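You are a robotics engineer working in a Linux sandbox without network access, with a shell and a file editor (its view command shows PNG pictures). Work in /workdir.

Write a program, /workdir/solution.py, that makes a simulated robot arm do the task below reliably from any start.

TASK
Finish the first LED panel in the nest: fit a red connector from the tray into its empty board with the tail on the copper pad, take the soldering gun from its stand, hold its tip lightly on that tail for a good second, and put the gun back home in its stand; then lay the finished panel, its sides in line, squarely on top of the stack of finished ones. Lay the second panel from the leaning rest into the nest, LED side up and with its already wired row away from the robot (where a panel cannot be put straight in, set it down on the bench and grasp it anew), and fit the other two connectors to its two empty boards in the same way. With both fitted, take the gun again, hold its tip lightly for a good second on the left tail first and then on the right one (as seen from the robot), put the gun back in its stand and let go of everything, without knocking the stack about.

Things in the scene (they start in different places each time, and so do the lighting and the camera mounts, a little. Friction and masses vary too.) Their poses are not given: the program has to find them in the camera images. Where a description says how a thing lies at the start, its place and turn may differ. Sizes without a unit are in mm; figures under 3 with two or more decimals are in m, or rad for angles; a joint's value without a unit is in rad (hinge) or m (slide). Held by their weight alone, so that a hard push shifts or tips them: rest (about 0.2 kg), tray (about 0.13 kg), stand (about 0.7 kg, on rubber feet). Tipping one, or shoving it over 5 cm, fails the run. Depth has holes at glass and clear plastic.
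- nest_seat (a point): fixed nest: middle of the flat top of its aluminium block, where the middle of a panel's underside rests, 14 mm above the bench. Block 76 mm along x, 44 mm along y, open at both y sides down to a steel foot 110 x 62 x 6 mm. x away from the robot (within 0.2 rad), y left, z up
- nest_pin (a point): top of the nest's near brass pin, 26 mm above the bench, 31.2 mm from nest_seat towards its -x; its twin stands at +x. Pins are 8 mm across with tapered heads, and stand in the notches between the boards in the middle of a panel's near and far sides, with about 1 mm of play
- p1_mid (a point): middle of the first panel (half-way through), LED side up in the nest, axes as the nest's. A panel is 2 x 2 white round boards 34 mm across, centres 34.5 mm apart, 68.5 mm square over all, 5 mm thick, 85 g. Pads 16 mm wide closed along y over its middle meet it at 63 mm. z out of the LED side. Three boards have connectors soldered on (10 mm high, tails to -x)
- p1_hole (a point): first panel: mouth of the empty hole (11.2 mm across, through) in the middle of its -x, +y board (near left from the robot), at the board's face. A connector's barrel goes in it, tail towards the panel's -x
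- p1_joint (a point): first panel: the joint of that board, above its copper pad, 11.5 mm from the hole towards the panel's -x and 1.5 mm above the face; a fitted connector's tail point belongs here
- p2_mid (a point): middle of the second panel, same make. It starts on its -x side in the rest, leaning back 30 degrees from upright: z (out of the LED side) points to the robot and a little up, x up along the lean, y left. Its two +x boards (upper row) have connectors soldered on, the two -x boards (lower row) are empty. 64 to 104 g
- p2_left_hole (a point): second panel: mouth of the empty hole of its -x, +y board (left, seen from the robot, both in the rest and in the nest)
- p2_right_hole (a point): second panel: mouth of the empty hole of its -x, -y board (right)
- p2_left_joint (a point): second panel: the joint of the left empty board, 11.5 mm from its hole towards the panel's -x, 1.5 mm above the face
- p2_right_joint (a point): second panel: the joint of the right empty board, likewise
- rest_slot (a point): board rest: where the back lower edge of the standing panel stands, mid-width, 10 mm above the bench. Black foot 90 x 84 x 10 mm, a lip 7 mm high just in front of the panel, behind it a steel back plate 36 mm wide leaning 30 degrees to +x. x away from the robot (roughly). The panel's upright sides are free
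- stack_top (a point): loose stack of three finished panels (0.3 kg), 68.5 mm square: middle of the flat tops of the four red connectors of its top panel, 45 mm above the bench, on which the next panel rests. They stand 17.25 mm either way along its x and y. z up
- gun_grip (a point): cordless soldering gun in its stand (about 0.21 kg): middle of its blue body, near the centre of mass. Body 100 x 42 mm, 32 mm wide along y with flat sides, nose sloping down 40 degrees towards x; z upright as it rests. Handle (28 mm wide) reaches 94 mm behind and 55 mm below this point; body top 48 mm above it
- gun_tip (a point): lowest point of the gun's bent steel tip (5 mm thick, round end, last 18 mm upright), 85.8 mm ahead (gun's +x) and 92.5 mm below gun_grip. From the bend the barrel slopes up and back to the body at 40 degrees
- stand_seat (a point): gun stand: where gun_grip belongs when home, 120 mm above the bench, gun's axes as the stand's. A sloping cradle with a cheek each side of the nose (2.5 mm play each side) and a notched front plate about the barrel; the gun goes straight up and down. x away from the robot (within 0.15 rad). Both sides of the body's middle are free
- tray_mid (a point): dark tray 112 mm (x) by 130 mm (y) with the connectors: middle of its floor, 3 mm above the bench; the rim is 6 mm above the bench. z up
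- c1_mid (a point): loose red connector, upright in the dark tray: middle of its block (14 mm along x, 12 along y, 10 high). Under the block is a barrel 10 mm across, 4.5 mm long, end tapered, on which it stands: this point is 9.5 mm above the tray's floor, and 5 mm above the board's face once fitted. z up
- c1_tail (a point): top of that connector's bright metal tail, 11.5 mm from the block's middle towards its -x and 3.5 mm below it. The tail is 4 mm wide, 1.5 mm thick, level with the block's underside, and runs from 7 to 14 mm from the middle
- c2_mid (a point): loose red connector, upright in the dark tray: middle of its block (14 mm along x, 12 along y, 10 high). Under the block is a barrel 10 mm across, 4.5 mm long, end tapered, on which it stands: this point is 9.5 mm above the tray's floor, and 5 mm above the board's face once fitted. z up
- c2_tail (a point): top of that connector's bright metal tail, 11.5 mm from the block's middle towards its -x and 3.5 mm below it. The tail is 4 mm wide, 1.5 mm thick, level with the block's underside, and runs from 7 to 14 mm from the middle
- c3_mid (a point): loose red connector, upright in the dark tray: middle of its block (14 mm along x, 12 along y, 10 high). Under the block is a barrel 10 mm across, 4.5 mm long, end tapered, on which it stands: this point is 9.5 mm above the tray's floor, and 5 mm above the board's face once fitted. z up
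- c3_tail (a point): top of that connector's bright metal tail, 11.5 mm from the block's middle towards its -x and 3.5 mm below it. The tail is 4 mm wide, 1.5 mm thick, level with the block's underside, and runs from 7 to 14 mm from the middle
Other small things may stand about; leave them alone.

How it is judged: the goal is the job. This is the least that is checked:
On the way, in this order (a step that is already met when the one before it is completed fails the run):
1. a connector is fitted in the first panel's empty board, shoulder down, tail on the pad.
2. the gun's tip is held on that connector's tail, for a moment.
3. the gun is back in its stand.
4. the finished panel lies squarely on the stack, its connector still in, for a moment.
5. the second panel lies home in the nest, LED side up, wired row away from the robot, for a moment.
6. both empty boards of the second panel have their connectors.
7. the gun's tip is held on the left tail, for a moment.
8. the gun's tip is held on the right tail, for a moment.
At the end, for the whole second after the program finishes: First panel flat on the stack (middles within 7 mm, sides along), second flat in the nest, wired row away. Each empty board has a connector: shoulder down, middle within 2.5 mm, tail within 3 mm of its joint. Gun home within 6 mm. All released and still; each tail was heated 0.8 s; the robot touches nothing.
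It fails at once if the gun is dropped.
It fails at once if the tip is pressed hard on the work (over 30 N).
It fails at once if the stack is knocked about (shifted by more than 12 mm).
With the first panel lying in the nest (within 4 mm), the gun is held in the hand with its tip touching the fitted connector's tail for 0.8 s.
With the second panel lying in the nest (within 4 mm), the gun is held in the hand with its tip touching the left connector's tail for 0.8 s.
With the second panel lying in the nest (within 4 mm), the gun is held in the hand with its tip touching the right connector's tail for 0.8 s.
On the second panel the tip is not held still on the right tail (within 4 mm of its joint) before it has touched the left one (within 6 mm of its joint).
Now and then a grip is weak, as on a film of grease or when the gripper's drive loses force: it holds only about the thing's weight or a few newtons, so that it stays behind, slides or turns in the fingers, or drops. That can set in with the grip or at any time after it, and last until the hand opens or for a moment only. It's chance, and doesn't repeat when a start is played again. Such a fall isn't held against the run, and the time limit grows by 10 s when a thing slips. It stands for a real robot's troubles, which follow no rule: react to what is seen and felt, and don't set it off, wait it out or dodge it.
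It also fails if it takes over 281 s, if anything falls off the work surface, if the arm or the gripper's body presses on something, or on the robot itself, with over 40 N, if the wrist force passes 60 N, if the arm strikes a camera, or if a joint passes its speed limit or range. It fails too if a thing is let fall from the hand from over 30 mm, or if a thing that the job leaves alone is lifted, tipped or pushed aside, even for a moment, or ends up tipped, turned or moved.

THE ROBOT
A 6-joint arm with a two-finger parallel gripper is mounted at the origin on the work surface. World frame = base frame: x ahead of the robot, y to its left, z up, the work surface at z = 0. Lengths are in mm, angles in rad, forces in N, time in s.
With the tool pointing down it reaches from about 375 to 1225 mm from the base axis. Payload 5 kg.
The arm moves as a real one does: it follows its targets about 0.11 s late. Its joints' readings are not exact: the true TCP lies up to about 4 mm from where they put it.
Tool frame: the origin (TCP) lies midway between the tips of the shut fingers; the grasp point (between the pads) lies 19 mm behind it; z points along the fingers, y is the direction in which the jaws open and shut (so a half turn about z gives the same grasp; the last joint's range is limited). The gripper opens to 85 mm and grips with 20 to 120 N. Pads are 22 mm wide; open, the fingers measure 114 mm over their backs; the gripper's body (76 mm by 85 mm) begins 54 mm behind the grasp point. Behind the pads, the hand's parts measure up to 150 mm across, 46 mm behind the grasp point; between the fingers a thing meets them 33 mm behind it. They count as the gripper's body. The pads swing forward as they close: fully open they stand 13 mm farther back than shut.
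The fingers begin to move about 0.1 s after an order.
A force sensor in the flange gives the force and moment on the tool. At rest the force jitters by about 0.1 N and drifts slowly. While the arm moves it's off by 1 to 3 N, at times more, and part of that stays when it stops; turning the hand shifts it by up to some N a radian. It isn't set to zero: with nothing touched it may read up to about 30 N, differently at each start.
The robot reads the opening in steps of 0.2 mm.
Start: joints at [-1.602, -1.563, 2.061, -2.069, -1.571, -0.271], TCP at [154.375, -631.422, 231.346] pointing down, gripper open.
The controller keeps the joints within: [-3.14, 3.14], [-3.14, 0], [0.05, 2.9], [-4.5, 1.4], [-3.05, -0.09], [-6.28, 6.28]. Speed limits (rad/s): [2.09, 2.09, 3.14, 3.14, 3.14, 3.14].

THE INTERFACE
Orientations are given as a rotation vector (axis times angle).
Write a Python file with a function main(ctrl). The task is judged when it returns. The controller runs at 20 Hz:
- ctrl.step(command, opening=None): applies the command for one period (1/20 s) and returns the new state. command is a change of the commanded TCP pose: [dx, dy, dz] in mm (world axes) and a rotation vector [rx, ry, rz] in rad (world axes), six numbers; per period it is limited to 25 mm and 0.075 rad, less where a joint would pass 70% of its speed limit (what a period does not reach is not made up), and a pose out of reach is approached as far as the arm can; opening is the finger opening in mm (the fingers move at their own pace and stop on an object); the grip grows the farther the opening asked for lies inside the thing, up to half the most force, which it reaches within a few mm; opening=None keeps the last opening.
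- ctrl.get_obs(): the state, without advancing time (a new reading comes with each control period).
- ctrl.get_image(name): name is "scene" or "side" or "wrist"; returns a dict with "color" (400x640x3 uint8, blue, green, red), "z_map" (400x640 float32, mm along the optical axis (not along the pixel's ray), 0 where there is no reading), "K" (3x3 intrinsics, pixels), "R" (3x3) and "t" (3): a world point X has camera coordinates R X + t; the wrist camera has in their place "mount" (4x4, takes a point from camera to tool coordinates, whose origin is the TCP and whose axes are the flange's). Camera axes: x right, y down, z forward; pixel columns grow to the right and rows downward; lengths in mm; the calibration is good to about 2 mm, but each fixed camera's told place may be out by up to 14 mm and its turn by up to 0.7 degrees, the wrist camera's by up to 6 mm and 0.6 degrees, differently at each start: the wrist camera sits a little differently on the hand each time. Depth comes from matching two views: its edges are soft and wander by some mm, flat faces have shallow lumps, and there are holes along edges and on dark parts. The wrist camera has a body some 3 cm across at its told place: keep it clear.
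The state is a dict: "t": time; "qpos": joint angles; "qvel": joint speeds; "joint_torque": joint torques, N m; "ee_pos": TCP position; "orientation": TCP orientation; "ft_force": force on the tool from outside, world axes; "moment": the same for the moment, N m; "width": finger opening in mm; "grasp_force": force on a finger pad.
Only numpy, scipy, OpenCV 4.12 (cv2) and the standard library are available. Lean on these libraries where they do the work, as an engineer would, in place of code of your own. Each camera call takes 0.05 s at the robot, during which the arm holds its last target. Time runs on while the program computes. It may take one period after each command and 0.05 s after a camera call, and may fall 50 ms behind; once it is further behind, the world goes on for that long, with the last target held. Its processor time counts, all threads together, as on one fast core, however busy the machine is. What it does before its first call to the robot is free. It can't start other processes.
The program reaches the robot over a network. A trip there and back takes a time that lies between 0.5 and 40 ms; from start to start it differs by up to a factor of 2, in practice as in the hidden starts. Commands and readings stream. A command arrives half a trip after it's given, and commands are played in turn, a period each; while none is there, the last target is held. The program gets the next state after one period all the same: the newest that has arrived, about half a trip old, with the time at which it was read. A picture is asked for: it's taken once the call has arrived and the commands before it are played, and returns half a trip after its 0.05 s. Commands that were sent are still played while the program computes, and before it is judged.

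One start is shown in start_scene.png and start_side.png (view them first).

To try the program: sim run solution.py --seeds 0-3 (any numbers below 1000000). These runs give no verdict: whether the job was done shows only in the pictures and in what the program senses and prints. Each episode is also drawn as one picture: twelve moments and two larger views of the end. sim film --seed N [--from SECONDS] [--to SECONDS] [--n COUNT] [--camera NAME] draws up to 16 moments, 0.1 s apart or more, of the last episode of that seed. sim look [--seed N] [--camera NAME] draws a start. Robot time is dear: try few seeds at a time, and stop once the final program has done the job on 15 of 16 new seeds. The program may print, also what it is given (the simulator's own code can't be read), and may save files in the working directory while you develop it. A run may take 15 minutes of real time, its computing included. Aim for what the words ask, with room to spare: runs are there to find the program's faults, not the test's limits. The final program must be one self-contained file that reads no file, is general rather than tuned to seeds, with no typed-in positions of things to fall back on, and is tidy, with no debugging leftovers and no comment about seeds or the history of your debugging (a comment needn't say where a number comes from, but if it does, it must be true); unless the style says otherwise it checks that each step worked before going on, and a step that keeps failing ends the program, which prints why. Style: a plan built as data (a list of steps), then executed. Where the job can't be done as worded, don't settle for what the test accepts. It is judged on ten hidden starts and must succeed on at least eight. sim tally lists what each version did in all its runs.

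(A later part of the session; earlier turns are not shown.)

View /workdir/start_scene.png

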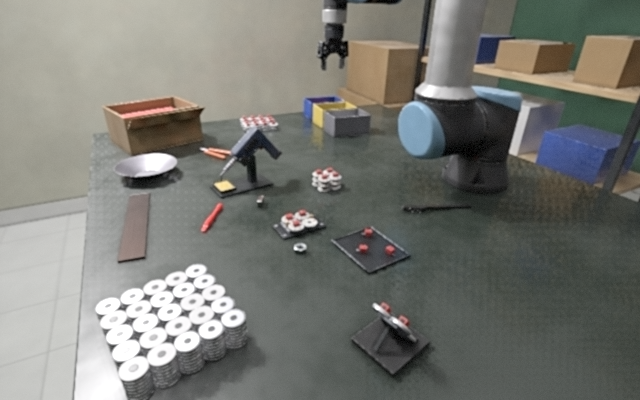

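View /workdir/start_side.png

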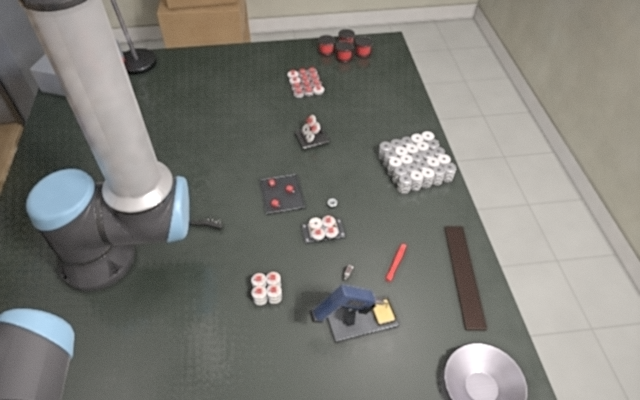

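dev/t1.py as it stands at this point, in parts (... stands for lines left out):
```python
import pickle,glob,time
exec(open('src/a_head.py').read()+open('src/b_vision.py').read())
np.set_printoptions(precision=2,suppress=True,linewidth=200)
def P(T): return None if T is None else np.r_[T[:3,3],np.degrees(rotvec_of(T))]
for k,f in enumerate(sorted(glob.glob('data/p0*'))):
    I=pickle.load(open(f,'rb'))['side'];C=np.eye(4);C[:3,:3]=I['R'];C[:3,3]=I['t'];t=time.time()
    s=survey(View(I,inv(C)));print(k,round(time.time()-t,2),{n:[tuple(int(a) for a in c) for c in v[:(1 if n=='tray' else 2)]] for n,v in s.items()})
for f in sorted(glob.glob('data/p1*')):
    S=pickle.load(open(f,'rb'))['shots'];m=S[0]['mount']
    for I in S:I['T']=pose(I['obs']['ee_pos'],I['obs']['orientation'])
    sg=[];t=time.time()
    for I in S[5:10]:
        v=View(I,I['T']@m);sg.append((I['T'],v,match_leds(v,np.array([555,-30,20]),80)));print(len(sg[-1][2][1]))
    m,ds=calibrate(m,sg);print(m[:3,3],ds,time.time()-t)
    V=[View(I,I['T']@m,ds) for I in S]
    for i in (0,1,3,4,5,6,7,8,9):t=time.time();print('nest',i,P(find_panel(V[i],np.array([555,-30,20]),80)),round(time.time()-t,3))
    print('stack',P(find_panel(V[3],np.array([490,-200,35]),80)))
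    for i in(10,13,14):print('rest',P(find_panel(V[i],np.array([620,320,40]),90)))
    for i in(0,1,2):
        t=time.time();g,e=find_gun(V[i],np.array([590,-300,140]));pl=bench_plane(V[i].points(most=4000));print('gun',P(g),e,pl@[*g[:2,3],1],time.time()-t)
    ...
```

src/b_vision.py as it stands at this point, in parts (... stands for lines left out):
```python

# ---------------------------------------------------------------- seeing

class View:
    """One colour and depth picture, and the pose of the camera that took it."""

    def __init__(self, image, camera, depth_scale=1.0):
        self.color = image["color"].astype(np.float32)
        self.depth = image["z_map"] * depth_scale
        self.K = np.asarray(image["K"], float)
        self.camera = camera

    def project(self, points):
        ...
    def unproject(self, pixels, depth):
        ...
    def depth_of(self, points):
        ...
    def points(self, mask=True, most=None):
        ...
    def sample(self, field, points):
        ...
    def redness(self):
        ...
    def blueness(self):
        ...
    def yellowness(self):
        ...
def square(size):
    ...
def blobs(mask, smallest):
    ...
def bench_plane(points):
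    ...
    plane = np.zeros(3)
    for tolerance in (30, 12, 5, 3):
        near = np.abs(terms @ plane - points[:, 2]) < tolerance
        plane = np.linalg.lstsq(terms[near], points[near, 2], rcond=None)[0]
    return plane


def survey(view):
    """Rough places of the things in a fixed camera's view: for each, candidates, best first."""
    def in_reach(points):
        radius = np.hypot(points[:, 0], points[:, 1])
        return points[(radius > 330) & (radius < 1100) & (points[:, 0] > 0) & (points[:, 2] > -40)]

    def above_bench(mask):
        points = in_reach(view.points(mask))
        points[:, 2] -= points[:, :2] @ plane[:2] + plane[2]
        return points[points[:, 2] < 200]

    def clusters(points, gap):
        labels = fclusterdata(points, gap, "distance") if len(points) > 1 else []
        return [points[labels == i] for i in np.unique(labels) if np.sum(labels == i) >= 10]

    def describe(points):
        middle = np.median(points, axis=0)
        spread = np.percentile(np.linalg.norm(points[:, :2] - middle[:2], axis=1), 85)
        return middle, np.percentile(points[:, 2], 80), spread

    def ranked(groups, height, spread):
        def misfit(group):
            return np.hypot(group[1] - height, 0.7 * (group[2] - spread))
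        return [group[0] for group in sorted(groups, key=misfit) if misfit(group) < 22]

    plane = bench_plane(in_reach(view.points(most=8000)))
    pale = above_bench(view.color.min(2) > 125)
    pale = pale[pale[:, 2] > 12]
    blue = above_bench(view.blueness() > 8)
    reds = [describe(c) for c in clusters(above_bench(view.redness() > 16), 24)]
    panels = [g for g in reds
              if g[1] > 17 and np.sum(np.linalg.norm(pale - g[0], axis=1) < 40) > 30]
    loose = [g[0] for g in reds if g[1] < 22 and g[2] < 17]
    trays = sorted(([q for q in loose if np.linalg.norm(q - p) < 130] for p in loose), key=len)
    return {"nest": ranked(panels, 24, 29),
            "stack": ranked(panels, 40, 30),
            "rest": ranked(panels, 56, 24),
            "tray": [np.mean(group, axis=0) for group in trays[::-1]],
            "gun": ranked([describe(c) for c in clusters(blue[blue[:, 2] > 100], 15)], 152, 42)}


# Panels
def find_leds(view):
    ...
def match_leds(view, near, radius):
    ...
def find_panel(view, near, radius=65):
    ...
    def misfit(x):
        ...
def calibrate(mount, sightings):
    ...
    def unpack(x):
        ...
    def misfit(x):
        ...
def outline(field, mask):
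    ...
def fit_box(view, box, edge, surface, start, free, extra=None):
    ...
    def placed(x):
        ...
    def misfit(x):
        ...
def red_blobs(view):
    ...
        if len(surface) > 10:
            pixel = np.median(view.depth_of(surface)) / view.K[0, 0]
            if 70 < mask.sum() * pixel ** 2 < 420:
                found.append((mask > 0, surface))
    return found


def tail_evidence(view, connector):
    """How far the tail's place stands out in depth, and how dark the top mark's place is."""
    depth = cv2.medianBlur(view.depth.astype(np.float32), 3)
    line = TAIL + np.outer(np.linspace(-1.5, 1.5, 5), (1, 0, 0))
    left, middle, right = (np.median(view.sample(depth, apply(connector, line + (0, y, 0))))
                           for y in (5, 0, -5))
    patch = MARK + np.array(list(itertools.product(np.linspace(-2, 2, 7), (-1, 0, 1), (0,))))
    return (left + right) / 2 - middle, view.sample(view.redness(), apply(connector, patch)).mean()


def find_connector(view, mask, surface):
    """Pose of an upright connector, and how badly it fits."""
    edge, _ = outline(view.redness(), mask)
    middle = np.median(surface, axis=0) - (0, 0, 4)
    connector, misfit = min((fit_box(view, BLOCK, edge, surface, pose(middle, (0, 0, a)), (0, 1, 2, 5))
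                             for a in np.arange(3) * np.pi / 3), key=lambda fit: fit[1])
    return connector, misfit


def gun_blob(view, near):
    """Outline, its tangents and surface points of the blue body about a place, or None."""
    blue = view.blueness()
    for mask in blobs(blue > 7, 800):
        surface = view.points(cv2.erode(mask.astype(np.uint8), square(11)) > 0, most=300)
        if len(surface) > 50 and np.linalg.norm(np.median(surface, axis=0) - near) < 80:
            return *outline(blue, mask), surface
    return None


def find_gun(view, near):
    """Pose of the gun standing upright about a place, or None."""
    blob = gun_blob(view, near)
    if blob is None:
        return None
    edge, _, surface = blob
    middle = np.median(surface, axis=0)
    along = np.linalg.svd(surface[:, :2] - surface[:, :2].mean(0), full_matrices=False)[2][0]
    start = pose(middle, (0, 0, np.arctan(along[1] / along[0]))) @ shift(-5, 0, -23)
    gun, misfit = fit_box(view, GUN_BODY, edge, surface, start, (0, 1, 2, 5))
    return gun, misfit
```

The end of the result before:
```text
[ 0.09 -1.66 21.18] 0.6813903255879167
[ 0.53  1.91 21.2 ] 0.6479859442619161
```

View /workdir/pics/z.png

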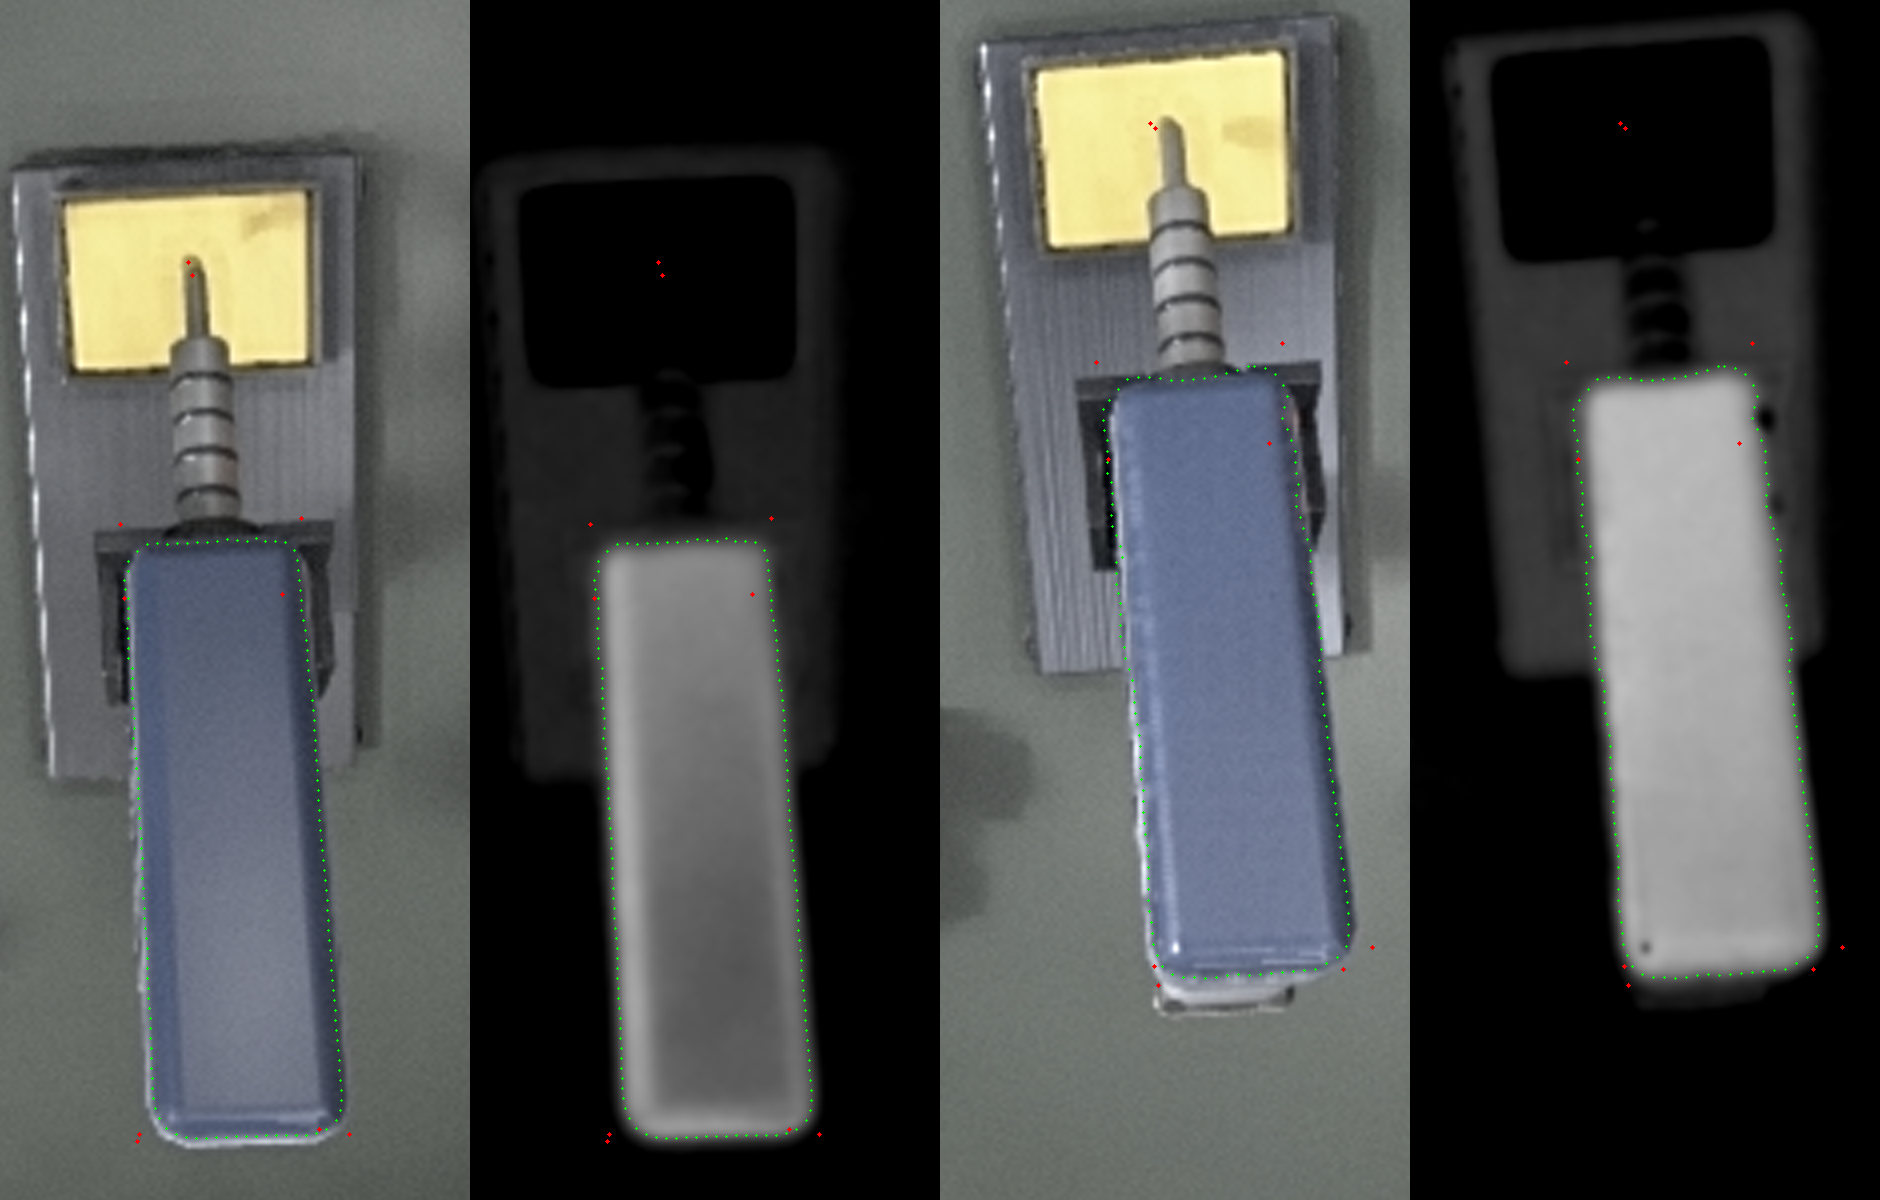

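```bash
cd /workdir; python3 - <<'E'
s=open('src/b_vision.py').read()
a=s.index('def survey(view)');b=s.index('# Panels')
s=s[:a]+'''def survey(view):
    """Rough places of the things in a fixed camera's view: for each, candidates, best first."""
    def in_reach(points):
        radius = np.hypot(points[:, 0], points[:, 1])
        return points[(radius > 330) & (radius < 1100) & (points[:, 0] > 0) & (points[:, 2] > -40)]

    def above_bench(mask, lowest):
        points = in_reach(view.points(mask))
        points[:, 2] -= points[:, :2] @ plane[:2] + plane[2]
        return points[(points[:, 2] > lowest) & (points[:, 2] < 200)]

    def ranked(points, gap, height, spread):
        """Middles of the clusters of points that have about this height and radius."""
        labels = fclusterdata(points, gap, "distance") if len(points) > 1 else np.array([])
        found = []
        for group in (points[labels == i] for i in np.unique(labels)):
            middle = group.mean(0)
            radius = np.percentile(np.linalg.norm(group[:, :2] - middle[:2], axis=1), 85)
            misfit = np.hypot(np.percentile(group[:, 2], 80) - height, 0.7 * (radius - spread))
            if len(group) >= 12 and misfit < 20:
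                found.append((misfit, middle))
        return [middle for _, middle in sorted(found, key=lambda item: item[0])]

    plane = bench_plane(in_reach(view.points(most=8000)))
    redness = view.redness()
    red = above_bench((redness > 14) & (redness > 0.6 * cv2.dilate(redness, square(7))), -10)
    # Connectors on panels are told from other red things by the pale boards about them.
    brightest = cv2.dilate(view.color.min(2), square(9))
    on_boards = red[view.sample(brightest, red) > 130]
    return {"nest": ranked(on_boards, 36, 24, 27),
            "stack": ranked(on_boards, 36, 41, 29),
            "rest": ranked(on_boards, 36, 57, 22),
            "tray": ranked(red[red[:, 2] < 17], 66, 10, 45),
            "gun": ranked(above_bench(view.blueness() > 8, 100), 15, 152, 42)}


'''+s[b:]
s=s[:s.index('def tail_evidence')]+'''def tail_evidence(view, connector):
    """How much a ridge shows where the tail belongs, and darkness where the mark belongs."""
    depth = cv2.medianBlur(view.depth.astype(np.float32), 3)
    line = TAIL + np.outer(np.linspace(-1.5, 1.5, 5), (1, 0, 0))
    left, middle, right = (np.median(view.sample(depth, apply(connector, line + (0, y, 0))))
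                           for y in (5, 0, -5))
    ahead, behind = (view.sample(view.color[..., 2],
                                 apply(connector, [(x, y, MARK[2]) for y in (-1, 0, 1)])).mean()
                     for x in (2.6, -2.6))
    return np.clip(min(left, right) - middle, 0, 5) + np.clip(10 * (behind / ahead - 1), -2, 2)


def find_connector(view, mask, surface):
    """Pose of an upright connector, and how badly it fits."""
    edge, _ = outline(view.redness(), mask)
    middle = np.median(surface, axis=0) - (0, 0, 4)
    connector, misfit = min((fit_box(view, BLOCK, edge, surface, pose(middle, (0, 0, a)), (0, 1, 2, 5))
                             for a in np.arange(3) * np.pi / 3), key=lambda fit: fit[1])
    return max((connector, connector @ yaw(np.pi)), key=lambda c: tail_evidence(view, c)), misfit


def find_held_connector(view, expected):
    """Pose of the connector between the pads, which can only slide or turn in their plane."""
    for mask, surface in red_blobs(view):
        if np.linalg.norm(np.median(surface, axis=0) - expected[:3, 3]) < 14:
            edge, along = outline(view.redness(), mask)
            ends = edge[np.abs(along[:, 0]) > 2.5 * np.abs(along[:, 1])]
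            return fit_box(view, BLOCK, ends, surface, expected, (0, 2, 4))[0]
    return None


def gun_blob(view, near):
    """Outline, its tangents and surface points of the blue body about a place, or None."""
    blue = view.blueness()
    for mask in blobs((blue > 6) & (view.depth < view.depth_of(near) + 70), 800):
        mask = cv2.morphologyEx(mask.astype(np.uint8), cv2.MORPH_CLOSE, square(41))
        surface = view.points(cv2.erode(mask, square(15)) > 0, most=400)
        if len(surface) > 50 and np.linalg.norm(np.median(surface, axis=0) - near) < 80:
            return *outline(blue, mask), surface
    return None


def find_tip(view, gun):
    """Pixel of the gun's tip where it shows against the stand's yellow sponge, or None."""
    zoom = 4
    bend = GUN_TIP + (0, 0, 18)
    wire = apply(gun, [GUN_TIP + (0, 0, 2.5), bend, bend + apply(GUN_BODY.frame, (-30, 0, 0))])
    tip = view.project(apply(gun, GUN_TIP))
    per_mm = zoom * view.K[0, 0] / view.depth_of(wire[1])
    half, reach = round(7 * per_mm), round(8 * per_mm)
    template = np.zeros((2 * half + 1,) * 2, np.uint8)
    line = ((view.project(wire) - tip) * zoom + half) * 16
    cv2.polylines(template, [line.round().astype(np.int32)], False, 255, round(5 * per_mm), shift=4)
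    template = cv2.GaussianBlur(template.astype(np.float32), (0, 0), 1.2 * zoom)
    zoom_in = np.c_[zoom * np.eye(2), half + reach - zoom * tip]
    not_yellow = view.color[..., 0] - view.color[..., 1]
    window = cv2.warpAffine(not_yellow, zoom_in, (2 * (half + reach) + 1,) * 2)
    _, score, _, best = cv2.minMaxLoc(cv2.matchTemplate(window, template, cv2.TM_CCOEFF_NORMED))
    return tip + (np.array(best) - reach) / zoom if score > 0.85 else None


def find_gun(view, near):
    """Pose of the gun in its stand about a place, or None."""
    blob = gun_blob(view, near)
    if blob is None:
        return None
    edge, _, surface = blob
    along = np.linalg.svd(surface[:, :2] - surface[:, :2].mean(0), full_matrices=False)[2][0]
    gun = pose(np.median(surface, axis=0), (0, 0, np.arctan(along[1] / along[0]))) @ shift(z=-27)
    gun, misfit = fit_box(view, GUN_BODY, edge, surface, gun, (0, 1, 2, 5))
    tip = find_tip(view, gun)
    if tip is not None:
        gun, misfit = fit_box(view, GUN_BODY, edge, surface, gun, range(6),
                              lambda g: np.tile(0.5 * (view.project(apply(g, GUN_TIP)) - tip), 100))
    return gun if misfit < 1.5 else None


def find_held_gun(view, expected):
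    """Pose of the gun between the pads, which can only slide or turn in their plane."""
    blob = gun_blob(view, expected[:3, 3])
    if blob is None:
        return None
    edge, along, surface = blob
    ends = edge[np.abs(along[:, 0]) > 2.5 * np.abs(along[:, 1])]
    return fit_box(view, GUN_BODY, ends, surface, expected, (0, 2, 4))[0]

'''
open('src/b_vision.py','w').write(s)
E
cat > src/c_arm.py <<'E'

# ---------------------------------------------------------------- the arm

PERIOD = 0.05
DOWN = pose(rotvec=(np.pi, 0, 0))       # tool pointing down, its camera on the far side
OPEN = 85.0
PEAK_SPEED = 400.0
PEAK_JOINT_SPEED = 0.55 * np.array([2.09, 2.09, 3.14, 3.14, 3.14, 3.14])
PEAK_TURN_RATE = 1.4
# Denavit-Hartenberg rows (d, a, alpha) up to the TCP; they only serve to pace the moves.
LINKS = ((181, 0, np.pi / 2), (0, -613, 0), (0, -571, 0),
         (174, 0, np.pi / 2), (120, 0, -np.pi / 2), (289, 0, 0))
LINK_FRAMES = [pose((a, 0, d), (alpha, 0, 0)) for d, a, alpha in LINKS]


def jacobian(joints):
    frames = [yaw(np.pi)]
    for angle, link in zip(joints, LINK_FRAMES):
        frames.append(frames[-1] @ yaw(angle) @ link)
    frames = np.array(frames)
    axes = frames[:6, :3, 2]
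    return np.c_[np.cross(axes, frames[6, :3, 3] - frames[:6, :3, 3]), axes].T


def setback(opening):
    """How far the fingertips stand behind the TCP: they swing on links 57 mm long."""
    return 57 - np.sqrt(57 ** 2 - (opening / 2 - 6) ** 2)


class Arm:
    """Smooth straight moves, slow moves to contact, and the gripper."""

    def __init__(self, ctrl):
        self.ctrl = ctrl
        self.state = ctrl.get_obs()
        self.target = self.tool

    @property
    def tool(self):
        return pose(self.state["ee_pos"], self.state["orientation"])

    @property
    def force(self):
        return np.asarray(self.state["ft_force"])

    def tick(self, target=None, opening=None):
        target = self.target if target is None else target
        change = np.r_[target[:3, 3] - self.target[:3, 3], rotvec_of(target @ inv(self.target))]
        self.state = self.ctrl.step(change, opening)
        self.target = target

    def settle(self):
        for _ in range(12):
            self.tick()
            distance, angle = difference(self.tool, self.target)
            if distance < 0.06 and angle < 4e-4:
                return
        if distance > 1 or angle > 0.01:    # the controller has cut a command short
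            self.target = self.tool

    def steady_force(self, periods=4):
        readings = []
        for _ in range(periods):
            self.tick()
            readings.append(self.force)
        return np.mean(readings, axis=0)

    def move(self, goal, speed=PEAK_SPEED, limit=25.0):
        """Move in a straight line; back off and fail if the force changes by over `limit`."""
        start, force = self.target, self.force
        way, turn = goal[:3, 3] - start[:3, 3], rotvec_of(goal @ inv(start))
        distance, angle = np.linalg.norm(way), np.linalg.norm(turn)
        joints, joint_time = np.array(self.state["qpos"]), 0.0
        for _ in range(10):
            rates = np.linalg.solve(jacobian(joints), np.r_[way, turn])
            joints += rates / 10
            joint_time = max(joint_time, np.max(np.abs(rates) / PEAK_JOINT_SPEED))
        cruise = max(distance / speed, angle / PEAK_TURN_RATE, joint_time)
        ramp = min(0.6, np.sqrt((distance + 250 * angle) / 700))
        window = np.hanning(int(ramp / PERIOD) + 3)[1:-1]
        pace = np.convolve(np.ones(int(max(cruise, ramp) / PERIOD) + 1), window)
        path = [start]
        for share in np.cumsum(pace) / pace.sum():
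            target = pose(rotvec=share * turn) @ start
            target[:3, 3] = start[:3, 3] + share * way
            self.tick(target)
            path.append(target)
            if np.linalg.norm(self.force - force) > limit:
                for earlier in path[-8:-4][::-1] or [start]:
                    self.tick(earlier)
                self.settle()
                raise StepFailed("the hand met something on its way")

    def rise(self, height, **options):
        """Go straight up to a height, unless already above it."""
        if height > self.target[2, 3]:
            self.move(at_height(self.target, height), **options)

    def touch_down(self, lowest, speed, threshold):
        """Sink slowly until something bears `threshold`, and unload it at once.

        Returns the force felt at the contact, or None if the height `lowest` came first.
        """
        self.settle()
        free = self.steady_force()
        while self.state["ee_pos"][2] > lowest:
            self.tick(shift(z=-speed * PERIOD) @ self.target)
            felt = self.force - free
            if felt[2] > threshold or np.linalg.norm(felt) > 10:
                height = self.state["ee_pos"][2]
                self.tick(at_height(self.target, height + 3 * speed * PERIOD))
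                self.tick(at_height(self.target, height))
                return felt
        return None

    def set_opening(self, opening, speed=150.0):
        """Run the fingers to an opening, or onto the thing between them."""
        width = self.state["width"]
        for value in np.linspace(width, opening, int(abs(opening - width) / speed / PERIOD) + 2)[1:]:
            self.tick(opening=value)
        widths = []
        while len(widths) < 4 or (np.ptp(widths[-3:]) > 0.1 and len(widths) < 30):
            self.tick()
            widths.append(self.state["width"])

E
cat > src/d_job.py <<'E'

# ---------------------------------------------------------------- the job

def P(T): return None if T is None else np.round(np.r_[T[:3,3],np.degrees(rotvec_of(T))],2).tolist()  #DEV

class Job:
    def __init__(self, ctrl):
        self.ctrl = ctrl
        self.arm = Arm(ctrl)
        self.mount = np.asarray(ctrl.get_image("wrist")["mount"], float)
        self.depth_scale = 1.0
        self.places = {}
        self.nest = self.panel = self.stack = self.gun = None
        self.fitted = {}

    def log(self, *a): print("%6.1f" % self.arm.state["t"], *a)  #DEV

    def look(self):
        self.arm.settle()
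        return View(self.ctrl.get_image("wrist"), self.arm.tool @ self.mount, self.depth_scale)

    def travel(self, goal, hang=0.0):
        """Go up, across and down to a pose, clear of the tall things; `hang` is the load's."""
        way = np.linspace(self.arm.target[:2, 3], goal[:2, 3], 20)
        height = min(self.arm.target[2, 3], goal[2, 3])
        for name, radius, top in (("gun", 175, 168), ("stack", 110, 60), ("rest", 120, 75),
                                  ("nest", 110, 29), ("tray", 130, 18)):
            if np.linalg.norm(way - self.places[name][0][:2], axis=1).min() < radius:
                height = max(height, top + hang + 15)
        if np.linalg.norm(way[-1] - way[0]) < 60:
            height = min(height, max(self.arm.target[2, 3], goal[2, 3]))
        self.arm.rise(height)
        self.arm.move(at_height(goal, max(height, goal[2, 3])))
        if height > goal[2, 3]:
            self.arm.move(goal)

    def look_at(self, point, gap, turn=0.0, lean=0.0):
        """Picture of a point that lies `gap` beyond the fingertips, nearly under the camera."""
        x, y, z = self.mount[:3, 3]
        self.travel(pose(point) @ yaw(turn) @ pitch(lean) @ DOWN
                    @ shift(0.2 * (gap - z) - x, -y, -gap))
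        return self.look()

    def survey(self):
        image = self.ctrl.get_image("side")
        to_camera = pose(image["t"])
        to_camera[:3, :3] = image["R"]
        self.places = survey(View(image, inv(to_camera)))
        missing = [name for name, places in self.places.items() if not places]
        if missing:
            raise StepFailed("not seen: " + ", ".join(missing))

    def calibrate(self):
        for place in self.places["nest"]:
            panel = find_panel(self.look_at(place, 70, -np.pi / 2), place, 80)
            if panel is not None and abs(panel[2, 3] - NEST_HEIGHT - FACE) < 10:
                break
        else:
            raise StepFailed("no panel seen in the nest")
        sightings = []
        for turn, lean, gap in ((-np.pi / 2, 0, 45), (0, 0.3, 55), (0, -0.55, 45), (np.pi / 2, 0, 45)):
            view = self.look_at(panel[:3, 3], gap, turn, lean)
            match = match_leds(view, panel[:3, 3], 65)
            if match is None:
                raise StepFailed("the panel's LEDs do not show from every side")
            sightings.append((self.arm.tool, view, match))
        self.mount, scale = calibrate(self.mount, sightings)
        self.depth_scale *= scale
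        self.nest = self.panel = levelled(find_panel(view, panel[:3, 3]))
        self.log("mount", P(self.mount), scale, [len(s[2][1]) for s in sightings], P(self.nest))  #DEV
        self.look_at_nest()
        self.nest = self.panel

    def look_at_nest(self):
        view = self.look_at(self.nest[:3, 3], 35, heading(self.nest))
        panel = find_panel(view, self.nest[:3, 3])
        self.log("panel", P(panel))  #DEV
        if panel is None:
            raise StepFailed("no panel seen in the nest")
        self.panel = levelled(panel)
        self.fitted = {}
        for mask, surface in red_blobs(view):
            for board in (LEFT, RIGHT):
                seat = self.panel @ shift(*board, FACE + 5)
                if np.linalg.norm(np.median(surface, axis=0) - seat[:3, 3]) < 14:
                    connector, misfit = find_connector(view, mask, surface)
                    self.log("  fitted", board, P(inv(seat) @ connector), round(misfit, 2))  #DEV
                    self.fitted[board] = connector
        return view

    def fit_connector(self, board):
        arm = self.arm
        arm.tick(opening=26)
        tray = self.places["tray"][0]
        view = self.look_at(tray, 90)
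        found = [find_connector(view, *b) for b in red_blobs(view)
                 if np.linalg.norm(np.median(b[1], axis=0) - tray) < 90 and np.median(b[1][:, 2]) < 24]
        self.log("tray", [(P(c), round(e, 2)) for c, e in found])  #DEV
        connector = min(found, key=lambda f: difference(f[0], self.nest)[0])[0]
        grasp = connector @ shift(z=-2.5) @ DOWN
        arm.move(shift(z=25) @ grasp)
        view = self.look()
        blob = min(red_blobs(view), key=lambda b: np.linalg.norm(np.median(b[1], axis=0) - connector[:3, 3]))
        self.log("close", P(find_connector(view, *blob)[0]))  #DEV
        arm.move(grasp, 60, 8)
        arm.settle()
        arm.set_opening(4, 50)
        self.log("grip", arm.state["width"], arm.state["grasp_force"], P(inv(connector) @ find_held_connector(self.look(), connector)))  #DEV
        held = inv(grasp) @ connector
        seat = self.panel @ shift(*board, FACE + 5)
        self.travel(shift(z=20) @ seat @ inv(held), 7)
        view = self.look()
        seen = find_held_connector(view, arm.tool @ held)
        self.log("held", P(inv(arm.tool @ held) @ seen), "panel", P(inv(self.panel) @ find_panel(view, self.nest[:3,3])))  #DEV
        goal = seat @ inv(held)
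        arm.move(shift(z=BARREL_LENGTH + 1) @ goal, 60, 8)
        felt = arm.touch_down(goal[2, 3] - 1.0, 2.0, 2.0)
        self.log("insert", felt, arm.target[2, 3] - goal[2, 3])  #DEV
        arm.set_opening(20, 50)
        arm.rise(goal[2, 3] + 22)
        self.look_at_nest()

    def solder(self, *boards):
        arm = self.arm
        arm.tick(opening=60)
        if self.gun is None:
            place = self.places["gun"][0]
            self.gun = find_gun(self.look_at(place + (45, 0, 0), 65), place)
            self.log("gun", P(self.gun))  #DEV
        self.travel(levelled(self.gun) @ shift(z=65) @ DOWN)
        view = self.look()
        self.gun = find_gun(view, self.gun[:3, 3])
        self.log("gun", P(self.gun), bench_plane(view.points(most=4000)) @ [*self.gun[:2, 3], 1])  #DEV
        home = levelled(self.gun)
        grasp = home @ shift(z=2) @ DOWN
        arm.move(grasp, 100, 8)
        arm.settle()
        arm.set_opening(22, 60)
        held = inv(grasp) @ home
        self.log("grip", arm.state["width"], arm.state["grasp_force"], P(inv(home) @ find_held_gun(self.look(), home)))  #DEV
        arm.rise(grasp[2, 3] + 10, speed=30)
        arm.rise(grasp[2, 3] + 90, speed=150)
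        view = self.look()
        gun = find_held_gun(view, arm.tool @ held)
        pixel = find_tip(view, gun)
        tip = apply(inv(arm.tool), view.unproject(pixel, view.depth_of(apply(arm.tool @ held, GUN_TIP))))
        self.log("held", P(inv(arm.tool @ held) @ gun), "tip", tip, apply(inv(arm.tool) @ gun, GUN_TIP))  #DEV
        for board in boards:
            joint = apply(self.fitted[board], TAIL)
            joint[2] = self.panel[2, 3] + FACE + 1.5
            goal = pose(joint) @ yaw(heading(self.panel)) @ DOWN @ pose(-tip)
            if board == boards[0]:
                arm.move(at_height(goal, arm.target[2, 3]))
            arm.move(shift(z=15) @ goal)
            view = self.look()
            self.log("hover", P(inv(arm.tool @ held) @ find_held_gun(view, arm.tool @ held)), P(find_panel(view, self.nest[:3,3])))  #DEV
            arm.move(shift(z=3) @ goal, 40, 6)
            arm.settle()
            free = arm.steady_force()
            felt = arm.touch_down(goal[2, 3] - 3.0, 1.5, 1.0)
            F = []  #DEV
            z0 = arm.target[2, 3]  #DEV
            for _ in range(30):
                press = arm.force[2] - free[2]
                arm.tick(shift(z=np.clip(0.01 * (press - 2.0), -0.05, 0.1)) @ arm.target)
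                F.append(round(press, 1))  #DEV
            self.log("touch", felt, z0 - goal[2, 3], arm.target[2, 3] - goal[2, 3], np.array(F))  #DEV
            self.ctrl.get_image("wrist")  #DEV
            arm.rise(goal[2, 3] + 15)
        arm.rise(grasp[2, 3] + 90)
        arm.move(shift(z=90) @ grasp)
        view = self.look()
        gun = find_held_gun(view, arm.tool @ held)
        self.log("held", P(inv(arm.tool @ held) @ gun), find_tip(view, gun) - pixel)  #DEV
        arm.move(shift(z=4) @ grasp, 80, 6)
        felt = arm.touch_down(grasp[2, 3] - 2, 3.0, 1.5)
        self.log("home", felt, arm.target[2, 3] - grasp[2, 3])  #DEV
        arm.set_opening(60, 60)
        arm.rise(home[2, 3] + 65)
        self.log("gun", P(find_gun(self.look(), self.gun[:3, 3])))  #DEV

    def carry_panel(self, panel, lean, goal):
        arm = self.arm
        grasp = panel @ pitch(lean) @ DOWN @ shift(z=setback(PANEL_WIDTH) + 6.5)
        arm.tick(opening=80)
        self.travel(grasp @ shift(z=-35))
        arm.move(grasp, 60, 8)
        arm.settle()
        arm.set_opening(56, 40)
        held = inv(grasp) @ panel
        self.log("grip", arm.state["width"], arm.state["grasp_force"], P(inv(panel) @ find_panel(self.look(), panel[:3,3])))  #DEV
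        arm.rise(grasp[2, 3] + 25, speed=60)
        self.travel(shift(z=25) @ goal @ inv(held), 25)
        view = self.look()
        seen = find_panel(view, (arm.tool @ held)[:3, 3], 48)
        self.log("held", P(inv(arm.tool @ held) @ seen))  #DEV
        held = inv(arm.tool) @ seen
        place = goal @ inv(held)
        arm.move(shift(z=14) @ place, 60, 8)
        arm.settle()
        arm.move(shift(z=2) @ place, 10, 4)
        felt = arm.touch_down(place[2, 3] - 2, 2.0, 1.5)
        self.log("place", felt, arm.target[2, 3] - place[2, 3])  #DEV
        arm.set_opening(78, 40)
        arm.move(arm.target @ shift(z=-40))
        self.log("placed", P(inv(goal) @ find_panel(self.look(), goal[:3, 3])))  #DEV

    def find_stack(self):
        place = self.places["stack"][0]
        self.stack = levelled(find_panel(self.look_at(place, 150), place, 80))
        self.log("stack", P(self.stack))  #DEV

    def stack_panel(self):
        self.look_at_nest()
        self.carry_panel(self.panel, 0, self.stack @ shift(z=15))

    def load_panel(self):
        place = self.places["rest"][0]
        panel = find_panel(self.look_at(place - (0, 0, 10), 75, 0, -0.6), place, 90)
        self.log("rest", P(panel))  #DEV
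        self.carry_panel(panel, 0.3, self.nest)
        self.look_at_nest()


def main(ctrl):
    job = Job(ctrl)
    job.survey(); job.calibrate(); job.fit_connector(LEFT); job.solder(LEFT); job.find_stack(); job.stack_panel()
    job.load_panel(); job.fit_connector(LEFT); job.fit_connector(RIGHT); job.solder(LEFT, RIGHT)
E
cat > src/z_dev.py <<'E'


_main = main
def main(ctrl):
    import pickle, time, traceback, os
    np.set_printoptions(precision=2, suppress=True, linewidth=220, legacy='1.25')
    class W:
        log=[]; shots=[]
        def step(s,c,opening=None):
            o=ctrl.step(c,opening); s.log.append(o); return o
        def get_obs(s): return ctrl.get_obs()
        def get_image(s,n):
            I=ctrl.get_image(n); s.shots.append(dict(I,name=n,obs=s.log[-1] if s.log else ctrl.get_obs(),cal=(J[0].mount,J[0].depth_scale) if J and hasattr(J[0],'depth_scale') else None)); return I
    J=[]; init=Job.__init__
    def wrap(self,c): J.append(self); init(self,c)
    Job.__init__=wrap
    w=W()
    try: _main(w)
    except Exception: print(traceback.format_exc())
    finally:
        f='/workdir/data/r_%d.pkl'%(time.time()*100%1e8); print('saved',f)
        pickle.dump(dict(log=w.log,shots=w.shots),open(f,'wb'))
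E
cat > build.sh <<'E'
cd /workdir; cat src/[a-d]_*.py src/z_dev.py > dev/run.py; cat src/[a-d]_*.py | grep -v '#DEV' > solution.py
E
sh build.sh; sed -i 's/g,e=find_gun(V\[i\],np.array(\[590,-300,140\]))/e=0;g=find_gun(V[i],np.array([590,-300,140]))/' dev/t1.py; python3 dev/t1.py | grep -v '^nest'
```

```text
0 0.11 {'nest': [(575, -18, 22), (461, 180, 9)], 'stack': [(481, -213, 40), (575, -18, 22)], 'rest': [(620, 332, 44), (481, -213, 40)], 'tray': [(483, 212, 9)], 'gun': [(582, -333, 134)]}
1 0.07 {'nest': [(541, -20, 22), (489, 184, 13)], 'stack': [(413, -175, 39), (541, -20, 22)], 'rest': [(544, 375, 50), (413, -175, 39)], 'tray': [(760, -99, 6)], 'gun': [(524, -304, 135)]}
2 0.08 {'nest': [(566, -39, 20), (532, 165, 11)], 'stack': [(507, -186, 39), (566, -39, 20)], 'rest': [(641, 303, 54), (507, -186, 39)], 'tray': [(495, 160, 8)], 'gun': [(571, -305, 136)]}
3 0.17 {'nest': [(577, -6, 18), (781, 769, 29)], 'stack': [(466, -107, 38), (781, 769, 29)], 'rest': [(582, 332, 56), (466, -107, 38)], 'tray': [(421, 196, 7)], 'gun': [(574, -243, 135)]}
4 0.08 {'nest': [(578, 32, 22), (413, 150, 12)], 'stack': [(474, -147, 39), (625, 349, 48)], 'rest': [(625, 349, 48), (474, -147, 39)], 'tray': [(763, -103, 6)], 'gun': [(566, -270, 134)]}
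5 0.07 {'nest': [(583, -34, 23), (421, 150, 13)], 'stack': [(468, -188, 39), (583, -34, 23)], 'rest': [(582, 338, 42), (468, -188, 39)], 'tray': [(433, 192, 7)], 'gun': [(575, -286, 131)]}
6 0.04 {'nest': [(576, -53, 24), (444, -176, 40)], 'stack': [(444, -176, 40), (659, 274, 52)], 'rest': [(659, 274, 52), (444, -176, 40)], 'tray': [(525, 138, 5)], 'gun': [(575, -338, 137)]}
7 0.21 {'nest': [(567, 16, 22), (425, 145, 15)], 'stack': [(511, -155, 38), (594, 321, 49)], 'rest': [(594, 321, 49), (511, -155, 38)], 'tray': [(451, 189, 8)], 'gun': [(552, -297, 134)]}
8 0.06 {'nest': [(587, -37, 22), (471, -192, 38)], 'stack': [(471, -192, 38), (587, -37, 22)], 'rest': [(582, 378, 48), (471, -192, 38)], 'tray': [(448, 127, 8)], 'gun': [(558, -288, 134)]}
9 0.07 {'nest': [(547, -16, 19), (508, 145, 12)], 'stack': [(471, -205, 37), (528, 334, 46)], 'rest': [(528, 334, 46), (471, -205, 37)], 'tray': [(470, 150, 9)], 'gun': [(571, -340, 134)]}
10 0.07 {'nest': [(560, -26, 23), (511, 163, 13)], 'stack': [(431, -220, 39), (560, -26, 23)], 'rest': [(596, 358, 58), (431, -220, 39)], 'tray': [(480, 172, 10)], 'gun': [(601, -316, 135)]}
11 0.05 {'nest': [(565, 38, 21), (417, 188, 14)], 'stack': [(477, -84, 34), (565, 38, 21)], 'rest': [(586, 399, 52), (477, -84, 34)], 'tray': [(427, 228, 10)], 'gun': [(498, -208, 129)]}
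12 0.05 {'nest': [(522, -14, 24), (486, 137, 14)], 'stack': [(470, -191, 39), (522, -14, 24)], 'rest': [(578, 330, 52), (470, -191, 39)], 'tray': [(721, 820, 11)], 'gun': [(545, -295, 133)]}
13 0.04 {'nest': [(567, 23, 21), (517, 222, 12)], 'stack': [(423, -179, 38), (567, 23, 21)], 'rest': [(549, 346, 51), (423, -179, 38)], 'tray': [(537, 192, 8)], 'gun': [(540, -260, 133)]}
14 0.06 {'nest': [(583, -66, 22), (483, 99, 11)], 'stack': [(426, -164, 38), (630, 298, 49)], 'rest': [(630, 298, 49), (426, -164, 38)], 'tray': [(497, 131, 8)], 'gun': [(570, -313, 133)]}
15 0.05 {'nest': [(552, 14, 21), (468, 253, 9)], 'stack': [(423, -208, 39), (552, 14, 21)], 'rest': [(576, 403, 49), (423, -208, 39)], 'tray': [(490, 223, 7)], 'gun': [(536, -261, 132)]}
20
18
20
20
20
[  82.68  -20.52 -140.54] 0.9980648890154933 0.1008613109588623
stack [ 421.98 -185.69   33.71   -0.1     0.28  -14.35]
rest [552.68 354.08  41.57  -5.52 -57.82  -9.97]
rest [552.65 354.48  41.27  -5.57 -58.12 -10.05]
rest None
gun [ 546.29 -307.29  122.81   -0.82    0.32    2.19] 0 1.947644348363104 0.0462954044342041
gun [ 546.54 -307.27  122.6    -0.81    0.41    2.23] 0 1.8774249807677812 0.042630910873413086
gun [ 547.25 -308.64  121.92    0.      0.      1.93] 0 2.182619597291703 0.02590346336364746
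con 5 [563.43 -48.2   25.11   0.     0.   -11.59] 0.6 3.6909485 -1.9100037 0.039
con 5 [529.78 -41.52  25.07   0.     0.   -10.11] 0.68 2.0 -1.9741974 0.044
con 5 [570.09 -14.64  25.22   0.     0.    -7.94] 0.75 3.1730347 -1.7466583 0.04
con 5 [493.74 100.31  13.49   0.     0.   -53.73] 0.75 2.2041473 -1.9975019 0.031
con 5 [500.27 171.79  13.49   0.     0.   -51.83] 0.75 3.5726318 -1.9200432 0.042
con 5 [551.14 129.41  13.89   0.     0.   -66.35] 1.0 1.4973316 0.14272332 0.051
con 8 [529.58 -41.63  25.07   0.     0.   -12.48] 0.28 3.8423462 -1.7716064 0.039
con 8 [563.69 -48.36  25.28   0.     0.   -11.87] 0.29 3.6611633 -1.6623394 0.034
con 8 [570.36 -14.66  25.16   0.     0.   -12.63] 0.29 3.77005 -1.78311 0.032
con 8 [551.47 129.88  13.54   0.     0.   -70.68] 0.78 6.464857 -1.2776935 0.033
con 8 [493.37 101.2   13.68   0.     0.   -59.57] 0.82 6.7949963 -1.5218282 0.041
con 8 [500.25 171.54  13.37   0.     0.   -58.75] 1.09 1.6267765 -1.0161579 0.044
con 10 [558.79 370.22  61.48   0.     0.    71.46] 1.16 2.0 -1.7616425 0.042
con 10 [552.51 336.32  61.47   0.     0.    71.84] 0.88 2.0 -2.0 0.041
con 10 [552.04 129.62  13.92   0.     0.   -71.65] 0.37 5.8065643 -2.0 0.04
con 10 [494.65 100.96  13.74   0.     0.   -60.34] 0.29 5.765045 -2.0 0.039
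con 10 [500.4  172.38  13.48   0.     0.   -54.17] 0.33 6.0577087 -2.0 0.031
con 11 [552.05 129.85  14.03   0.     0.   -71.38] 0.39 6.1063843 -1.7615967 0.038
con 11 [552.33 337.3   59.7    0.     0.    69.99] 1.12 -0.9608245 1.0629559 0.041
con 11 [494.79 101.26  13.78   0.     0.   -60.96] 0.37 7.0 3.0 0.043
con 11 [500.84 172.77  13.97   0.     0.   -52.37] 0.25 6.6709747 -2.0 0.043
20
16
20
20
15
[  84.35  -17.78 -143.16] 1.0038533251495896 0.06585311889648438
stack [ 491.51 -205.6    33.79   -0.47   -0.13  -23.23]
rest None
rest [627.87 283.05  41.39  -6.89 -57.65 -13.29]
rest [629.38 281.69  41.61  -7.24 -57.79 -13.18]
gun [ 576.65 -315.84  122.71   -1.27   -0.28    4.42] 0 1.9088677346563654 0.03417611122131348
gun [ 577.02 -315.8   122.28   -1.35   -0.01    4.49] 0 1.8687475937164 0.03357720375061035
gun [ 577.61 -316.59  121.55    0.      0.      4.55] 0 2.0606697105549534 0.026163339614868164
con 5 [561.68 -74.03  25.52   0.     0.   -11.15] 0.63 3.7935638 -1.5347525 0.041
con 5 [567.58 -39.99  25.48   0.     0.   -11.79] 0.61 3.5815277 -1.6511383 0.056
con 5 [461.57 169.16  13.02   0.     0.     8.92] 0.71 0.813427 -0.75223804 0.045
con 5 [522.5  143.85  13.47   0.     0.   -29.45] 0.85 1.9211066 -1.6115171 0.037
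con 5 [526.64 -68.8   25.64   0.     0.    74.58] 1.21 2.0 -2.0 0.036
con 5 [473.94 102.56  14.34   0.     0.   -11.67] 1.17 -0.49259543 0.51811814 0.043
con 8 [461.55 168.91  13.7    0.     0.    10.07] 0.82 7.0 -1.8264228 0.032
con 8 [561.96 -74.09  25.25   0.     0.   -10.77] 0.31 3.750595 -1.7013906 0.028
con 8 [527.67 -68.08  25.01   0.     0.   -12.39] 0.65 2.0 -1.9885355 0.037
con 8 [568.03 -40.11  25.3    0.     0.   -10.75] 0.33 3.8781433 -1.5515163 0.039
con 8 [522.35 143.56  13.78   0.     0.   -25.63] 0.83 6.411125 -1.4925127 0.037
con 10 [520.86 143.38  14.48   0.     0.   -25.9 ] 0.3 6.3932347 -1.2228626 0.035
con 10 [472.27 102.38  14.2    0.     0.   -15.17] 0.44 6.534137 -1.3300836 0.035
con 10 [460.19 168.65  13.97   0.     0.    10.97] 0.51 6.6268873 -1.3738241 0.039
con 11 [520.73 143.4   14.28   0.     0.   -25.16] 0.26 6.4488864 -1.2655258 0.034
con 11 [472.14 102.27  13.77   0.     0.   -14.91] 0.55 6.8619432 -1.5696776 0.037
con 11 [460.11 168.75  13.91   0.     0.     8.78] 0.55 2.691443 -1.543048 0.039
```

```bash
cd /workdir; python3 - <<'E'
s=open('src/b_vision.py').read()
a=s.index('    def ranked(points');b=s.index('    plane = bench_plane(in_reach')
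s=s[:a]+'''    def ranked(points, gap, height, spreads):
        """Middles of the clusters with about this height and these spreads along their axes."""
        labels = fclusterdata(points, gap, "distance") if len(points) > 1 else np.array([])
        found = []
        for group in (points[labels == i] for i in np.unique(labels)):
            if len(group) >= 12:
                shape = np.sqrt(np.linalg.eigvalsh(np.cov(group[:, :2].T)))
                misfit = np.linalg.norm([np.percentile(group[:, 2], 80) - height, *(shape - spreads)])
                found.append((misfit, group.mean(0)))
        print("   ", [round(m) for m, _ in sorted(found, key=lambda item: item[0])[:2]], end="")  #DEV
        return [middle for misfit, middle in sorted(found, key=lambda item: item[0]) if misfit < 22]

'''+s[b:]
s=s.replace('36, 24, 27)','36, 24, (12, 21))').replace('36, 41, 29)','36, 41, (17, 19))').replace('36, 57, 22)','36, 57, (6, 20))').replace('66, 10, 45)','72, 10, (25, 30))').replace('152, 42)','150, (11, 26))').replace('red[:, 2] < 17','red[:, 2] < 16')
open('src/b_vision.py','w').write(s)
E
sh build.sh; python3 dev/t1.py | head -16 | cut -c1-230; time sim run dev/run.py --seeds 0
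```

```text
    [3, 20]    [2, 16]    [9, 19]    [3, 9]    [10]0 0.07 {'nest': [(575, -18, 22), (481, -213, 40)], 'stack': [(481, -213, 40), (575, -18, 22)], 'rest': [(620, 332, 44), (481, -213, 40)], 'tray': [(483, 212, 9)], 'gun': [(582, -3
    [5, 17]    [1, 16]    [2, 19]    [4, 12]    [9]1 0.04 {'nest': [(541, -20, 22), (752, -110, 5)], 'stack': [(413, -175, 39), (541, -20, 22)], 'rest': [(544, 375, 50), (413, -175, 39)], 'tray': [(503, 142, 11)], 'gun': [(524, -3
    [1, 20]    [2, 18]    [2, 18]    [1, 13]    [10]2 0.06 {'nest': [(566, -39, 20), (507, -186, 39)], 'stack': [(507, -186, 39), (566, -39, 20)], 'rest': [(641, 303, 54), (507, -186, 39)], 'tray': [(495, 160, 8)], 'gun': [(571, -
    [3, 19]    [1, 20]    [5, 19]    [2, 13]    [7]3 0.12 {'nest': [(577, -6, 18), (401, 162, 11)], 'stack': [(466, -107, 38), (781, 769, 29)], 'rest': [(582, 332, 56), (466, -107, 38)], 'tray': [(421, 197, 7)], 'gun': [(574, -243
    [3, 19]    [2, 15]    [6, 18]    [3, 9]    [7]4 0.05 {'nest': [(578, 32, 22), (763, -103, 6)], 'stack': [(474, -147, 39), (578, 32, 22)], 'rest': [(625, 349, 48), (474, -147, 39)], 'tray': [(434, 188, 9)], 'gun': [(566, -270, 
    [5, 19]    [1, 14]    [13, 19]    [2, 7]    [9]5 0.05 {'nest': [(583, -34, 23), (468, -188, 39)], 'stack': [(468, -188, 39), (583, -34, 23)], 'rest': [(582, 338, 42), (468, -188, 39)], 'tray': [(435, 194, 7)], 'gun': [(575, -2
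    [2, 20]    [2, 16]    [3, 18]    [4, 10]    [11]6 0.03 {'nest': [(576, -53, 24), (444, -176, 40)], 'stack': [(444, -176, 40), (576, -53, 24)], 'rest': [(659, 274, 52), (444, -176, 40)], 'tray': [(525, 138, 5)], 'gun': [(575, -
    [1, 19]    [1, 17]    [4, 19]    [3, 10]    [9]7 0.12 {'nest': [(567, 16, 22), (511, -155, 38)], 'stack': [(511, -155, 38), (567, 16, 22)], 'rest': [(594, 321, 49), (511, -155, 38)], 'tray': [(453, 191, 8)], 'gun': [(552, -297
    [2, 19]    [1, 16]    [5, 20]    [3, 10]    [9]8 0.04 {'nest': [(587, -37, 22), (471, -192, 38)], 'stack': [(471, -192, 38), (587, -37, 22)], 'rest': [(582, 378, 48), (471, -192, 38)], 'tray': [(448, 127, 8)], 'gun': [(558, -2
    [2, 18]    [1, 19]    [5, 18]    [5, 16]    [8]9 0.04 {'nest': [(547, -16, 19), (471, -205, 37)], 'stack': [(471, -205, 37), (547, -16, 19)], 'rest': [(528, 334, 46), (471, -205, 37)], 'tray': [(468, 151, 9)], 'gun': [(571, -3
    [3, 19]    [2, 14]    [6, 19]    [4, 22]    [9]10 0.05 {'nest': [(560, -26, 23), (431, -220, 39)], 'stack': [(431, -220, 39), (560, -26, 23)], 'rest': [(596, 358, 58), (431, -220, 39)], 'tray': [(480, 172, 10)], 'gun': [(601, 
    [1, 17]    [2, 17]    [6, 21]    [4, 11]    [12]11 0.04 {'nest': [(565, 38, 21), (477, -84, 34)], 'stack': [(477, -84, 34), (565, 38, 21)], 'rest': [(586, 399, 52), (477, -84, 34)], 'tray': [(427, 231, 10)], 'gun': [(498, -208
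    [3, 20]    [2, 15]    [5, 18]    [6, 6]    [9]12 0.05 {'nest': [(522, -14, 24), (486, 137, 14)], 'stack': [(470, -191, 39), (522, -14, 24)], 'rest': [(578, 330, 52), (470, -191, 39)], 'tray': [(502, 181, 8)], 'gun': [(545, -29
    [1, 19]    [2, 17]    [4, 19]    [4, 11]    [9]13 0.05 {'nest': [(567, 23, 21), (423, -179, 38)], 'stack': [(423, -179, 38), (567, 23, 21)], 'rest': [(549, 346, 51), (423, -179, 38)], 'tray': [(538, 191, 8)], 'gun': [(540, -26
    [2, 18]    [1, 16]    [3, 20]    [5, 15]    [8]14 0.08 {'nest': [(583, -66, 22), (426, -164, 38)], 'stack': [(426, -164, 38), (583, -66, 22)], 'rest': [(630, 298, 49), (426, -164, 38)], 'tray': [(498, 132, 8)], 'gun': [(570, -
    [3, 19]    [2, 15]    [5, 18]    [1, 12]    [6]15 0.06 {'nest': [(552, 14, 21), (423, -208, 39)], 'stack': [(423, -208, 39), (552, 14, 21)], 'rest': [(576, 403, 49), (423, -208, 39)], 'tray': [(490, 223, 7)], 'gun': [(536, -26
seed 0: ran (21.78 s, 0.06 s of it while the program computed)
  peaks (forces smoothed over 0.04 s; joint_speed as a share of its limit): {'wrist_N': 4.15, 'joint_speed': 0.52}
  printed:
        [5, 17]    [1, 16]    [2, 19]    [4, 12]    [9]  10.8 mount [81.06, -18.92, -140.23, -13.71, -13.73, 90.47] 0.9981564093561847 [20, 20, 20, 19] [549.51, -28.04, 16.47, 0.0, 0.0, -12.38]
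      12.9 panel [549.58, -28.41, 16.83, -0.08, -0.6, -12.36]
      12.9   fitted (-17.25, -17.25) [-1.01, 0.07, -0.13, 0.0, 0.0, -0.69] 0.64
      14.4 tray [([552.24, 128.67, 13.99, 0.0, 0.0, -70.06], 0.37), ([493.82, 101.05, 13.17, 0.0, 0.0, -62.52], 0.37), ([500.88, 173.34, 13.33, 0.0, 0.0, -54.58], 0.43)]
      16.0 close [494.66, 101.08, 12.41, 0.0, 0.0, -60.97]
      18.2 grip 9.546000000000001 59.10638451576233 [-1.22, 0.0, -0.04, 0.0, 28.33, -0.0]
    Traceback (most recent call last):
      File "/workdir/dev/run.py", line 849, in main
        try: _main(w)
             ~~~~~^^^
      File "/workdir/dev/run.py", line 830, in main
        job.survey(); job.calibrate(); job.fit_connector(LEFT); job.solder(LEFT); job.find_stack(); job.stack_panel()
                                       ~~~~~~~~~~~~~~~~~^^^^^^
      File "/workdir/dev/run.py", line 717, in fit_connector
        self.log("held", P(inv(arm.tool @ held) @ seen), "panel", P(inv(self.panel) @ find_panel(view, self.nest[:3,3])))  #DEV
                           ~~~~~~~~~~~~~~~~~~~~~^~~~~~
    ValueError: matmul: Input operand 1 does not have enough dimensions (has 0, gufunc core with signature (n?,k),(k,m?)->(n?,m?) requires 1)
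    
    saved /workdir/data/r_21797138.pkl
seed 0 drawn, picture: /workdir/pics/film_20_0.png
1 run
Exception ignored on flushing sys.stdout:
BrokenPipeError: [Errno 32] Broken pipe

real	0m35.039s
user	0m0.039s
sys	0m0.004s
```

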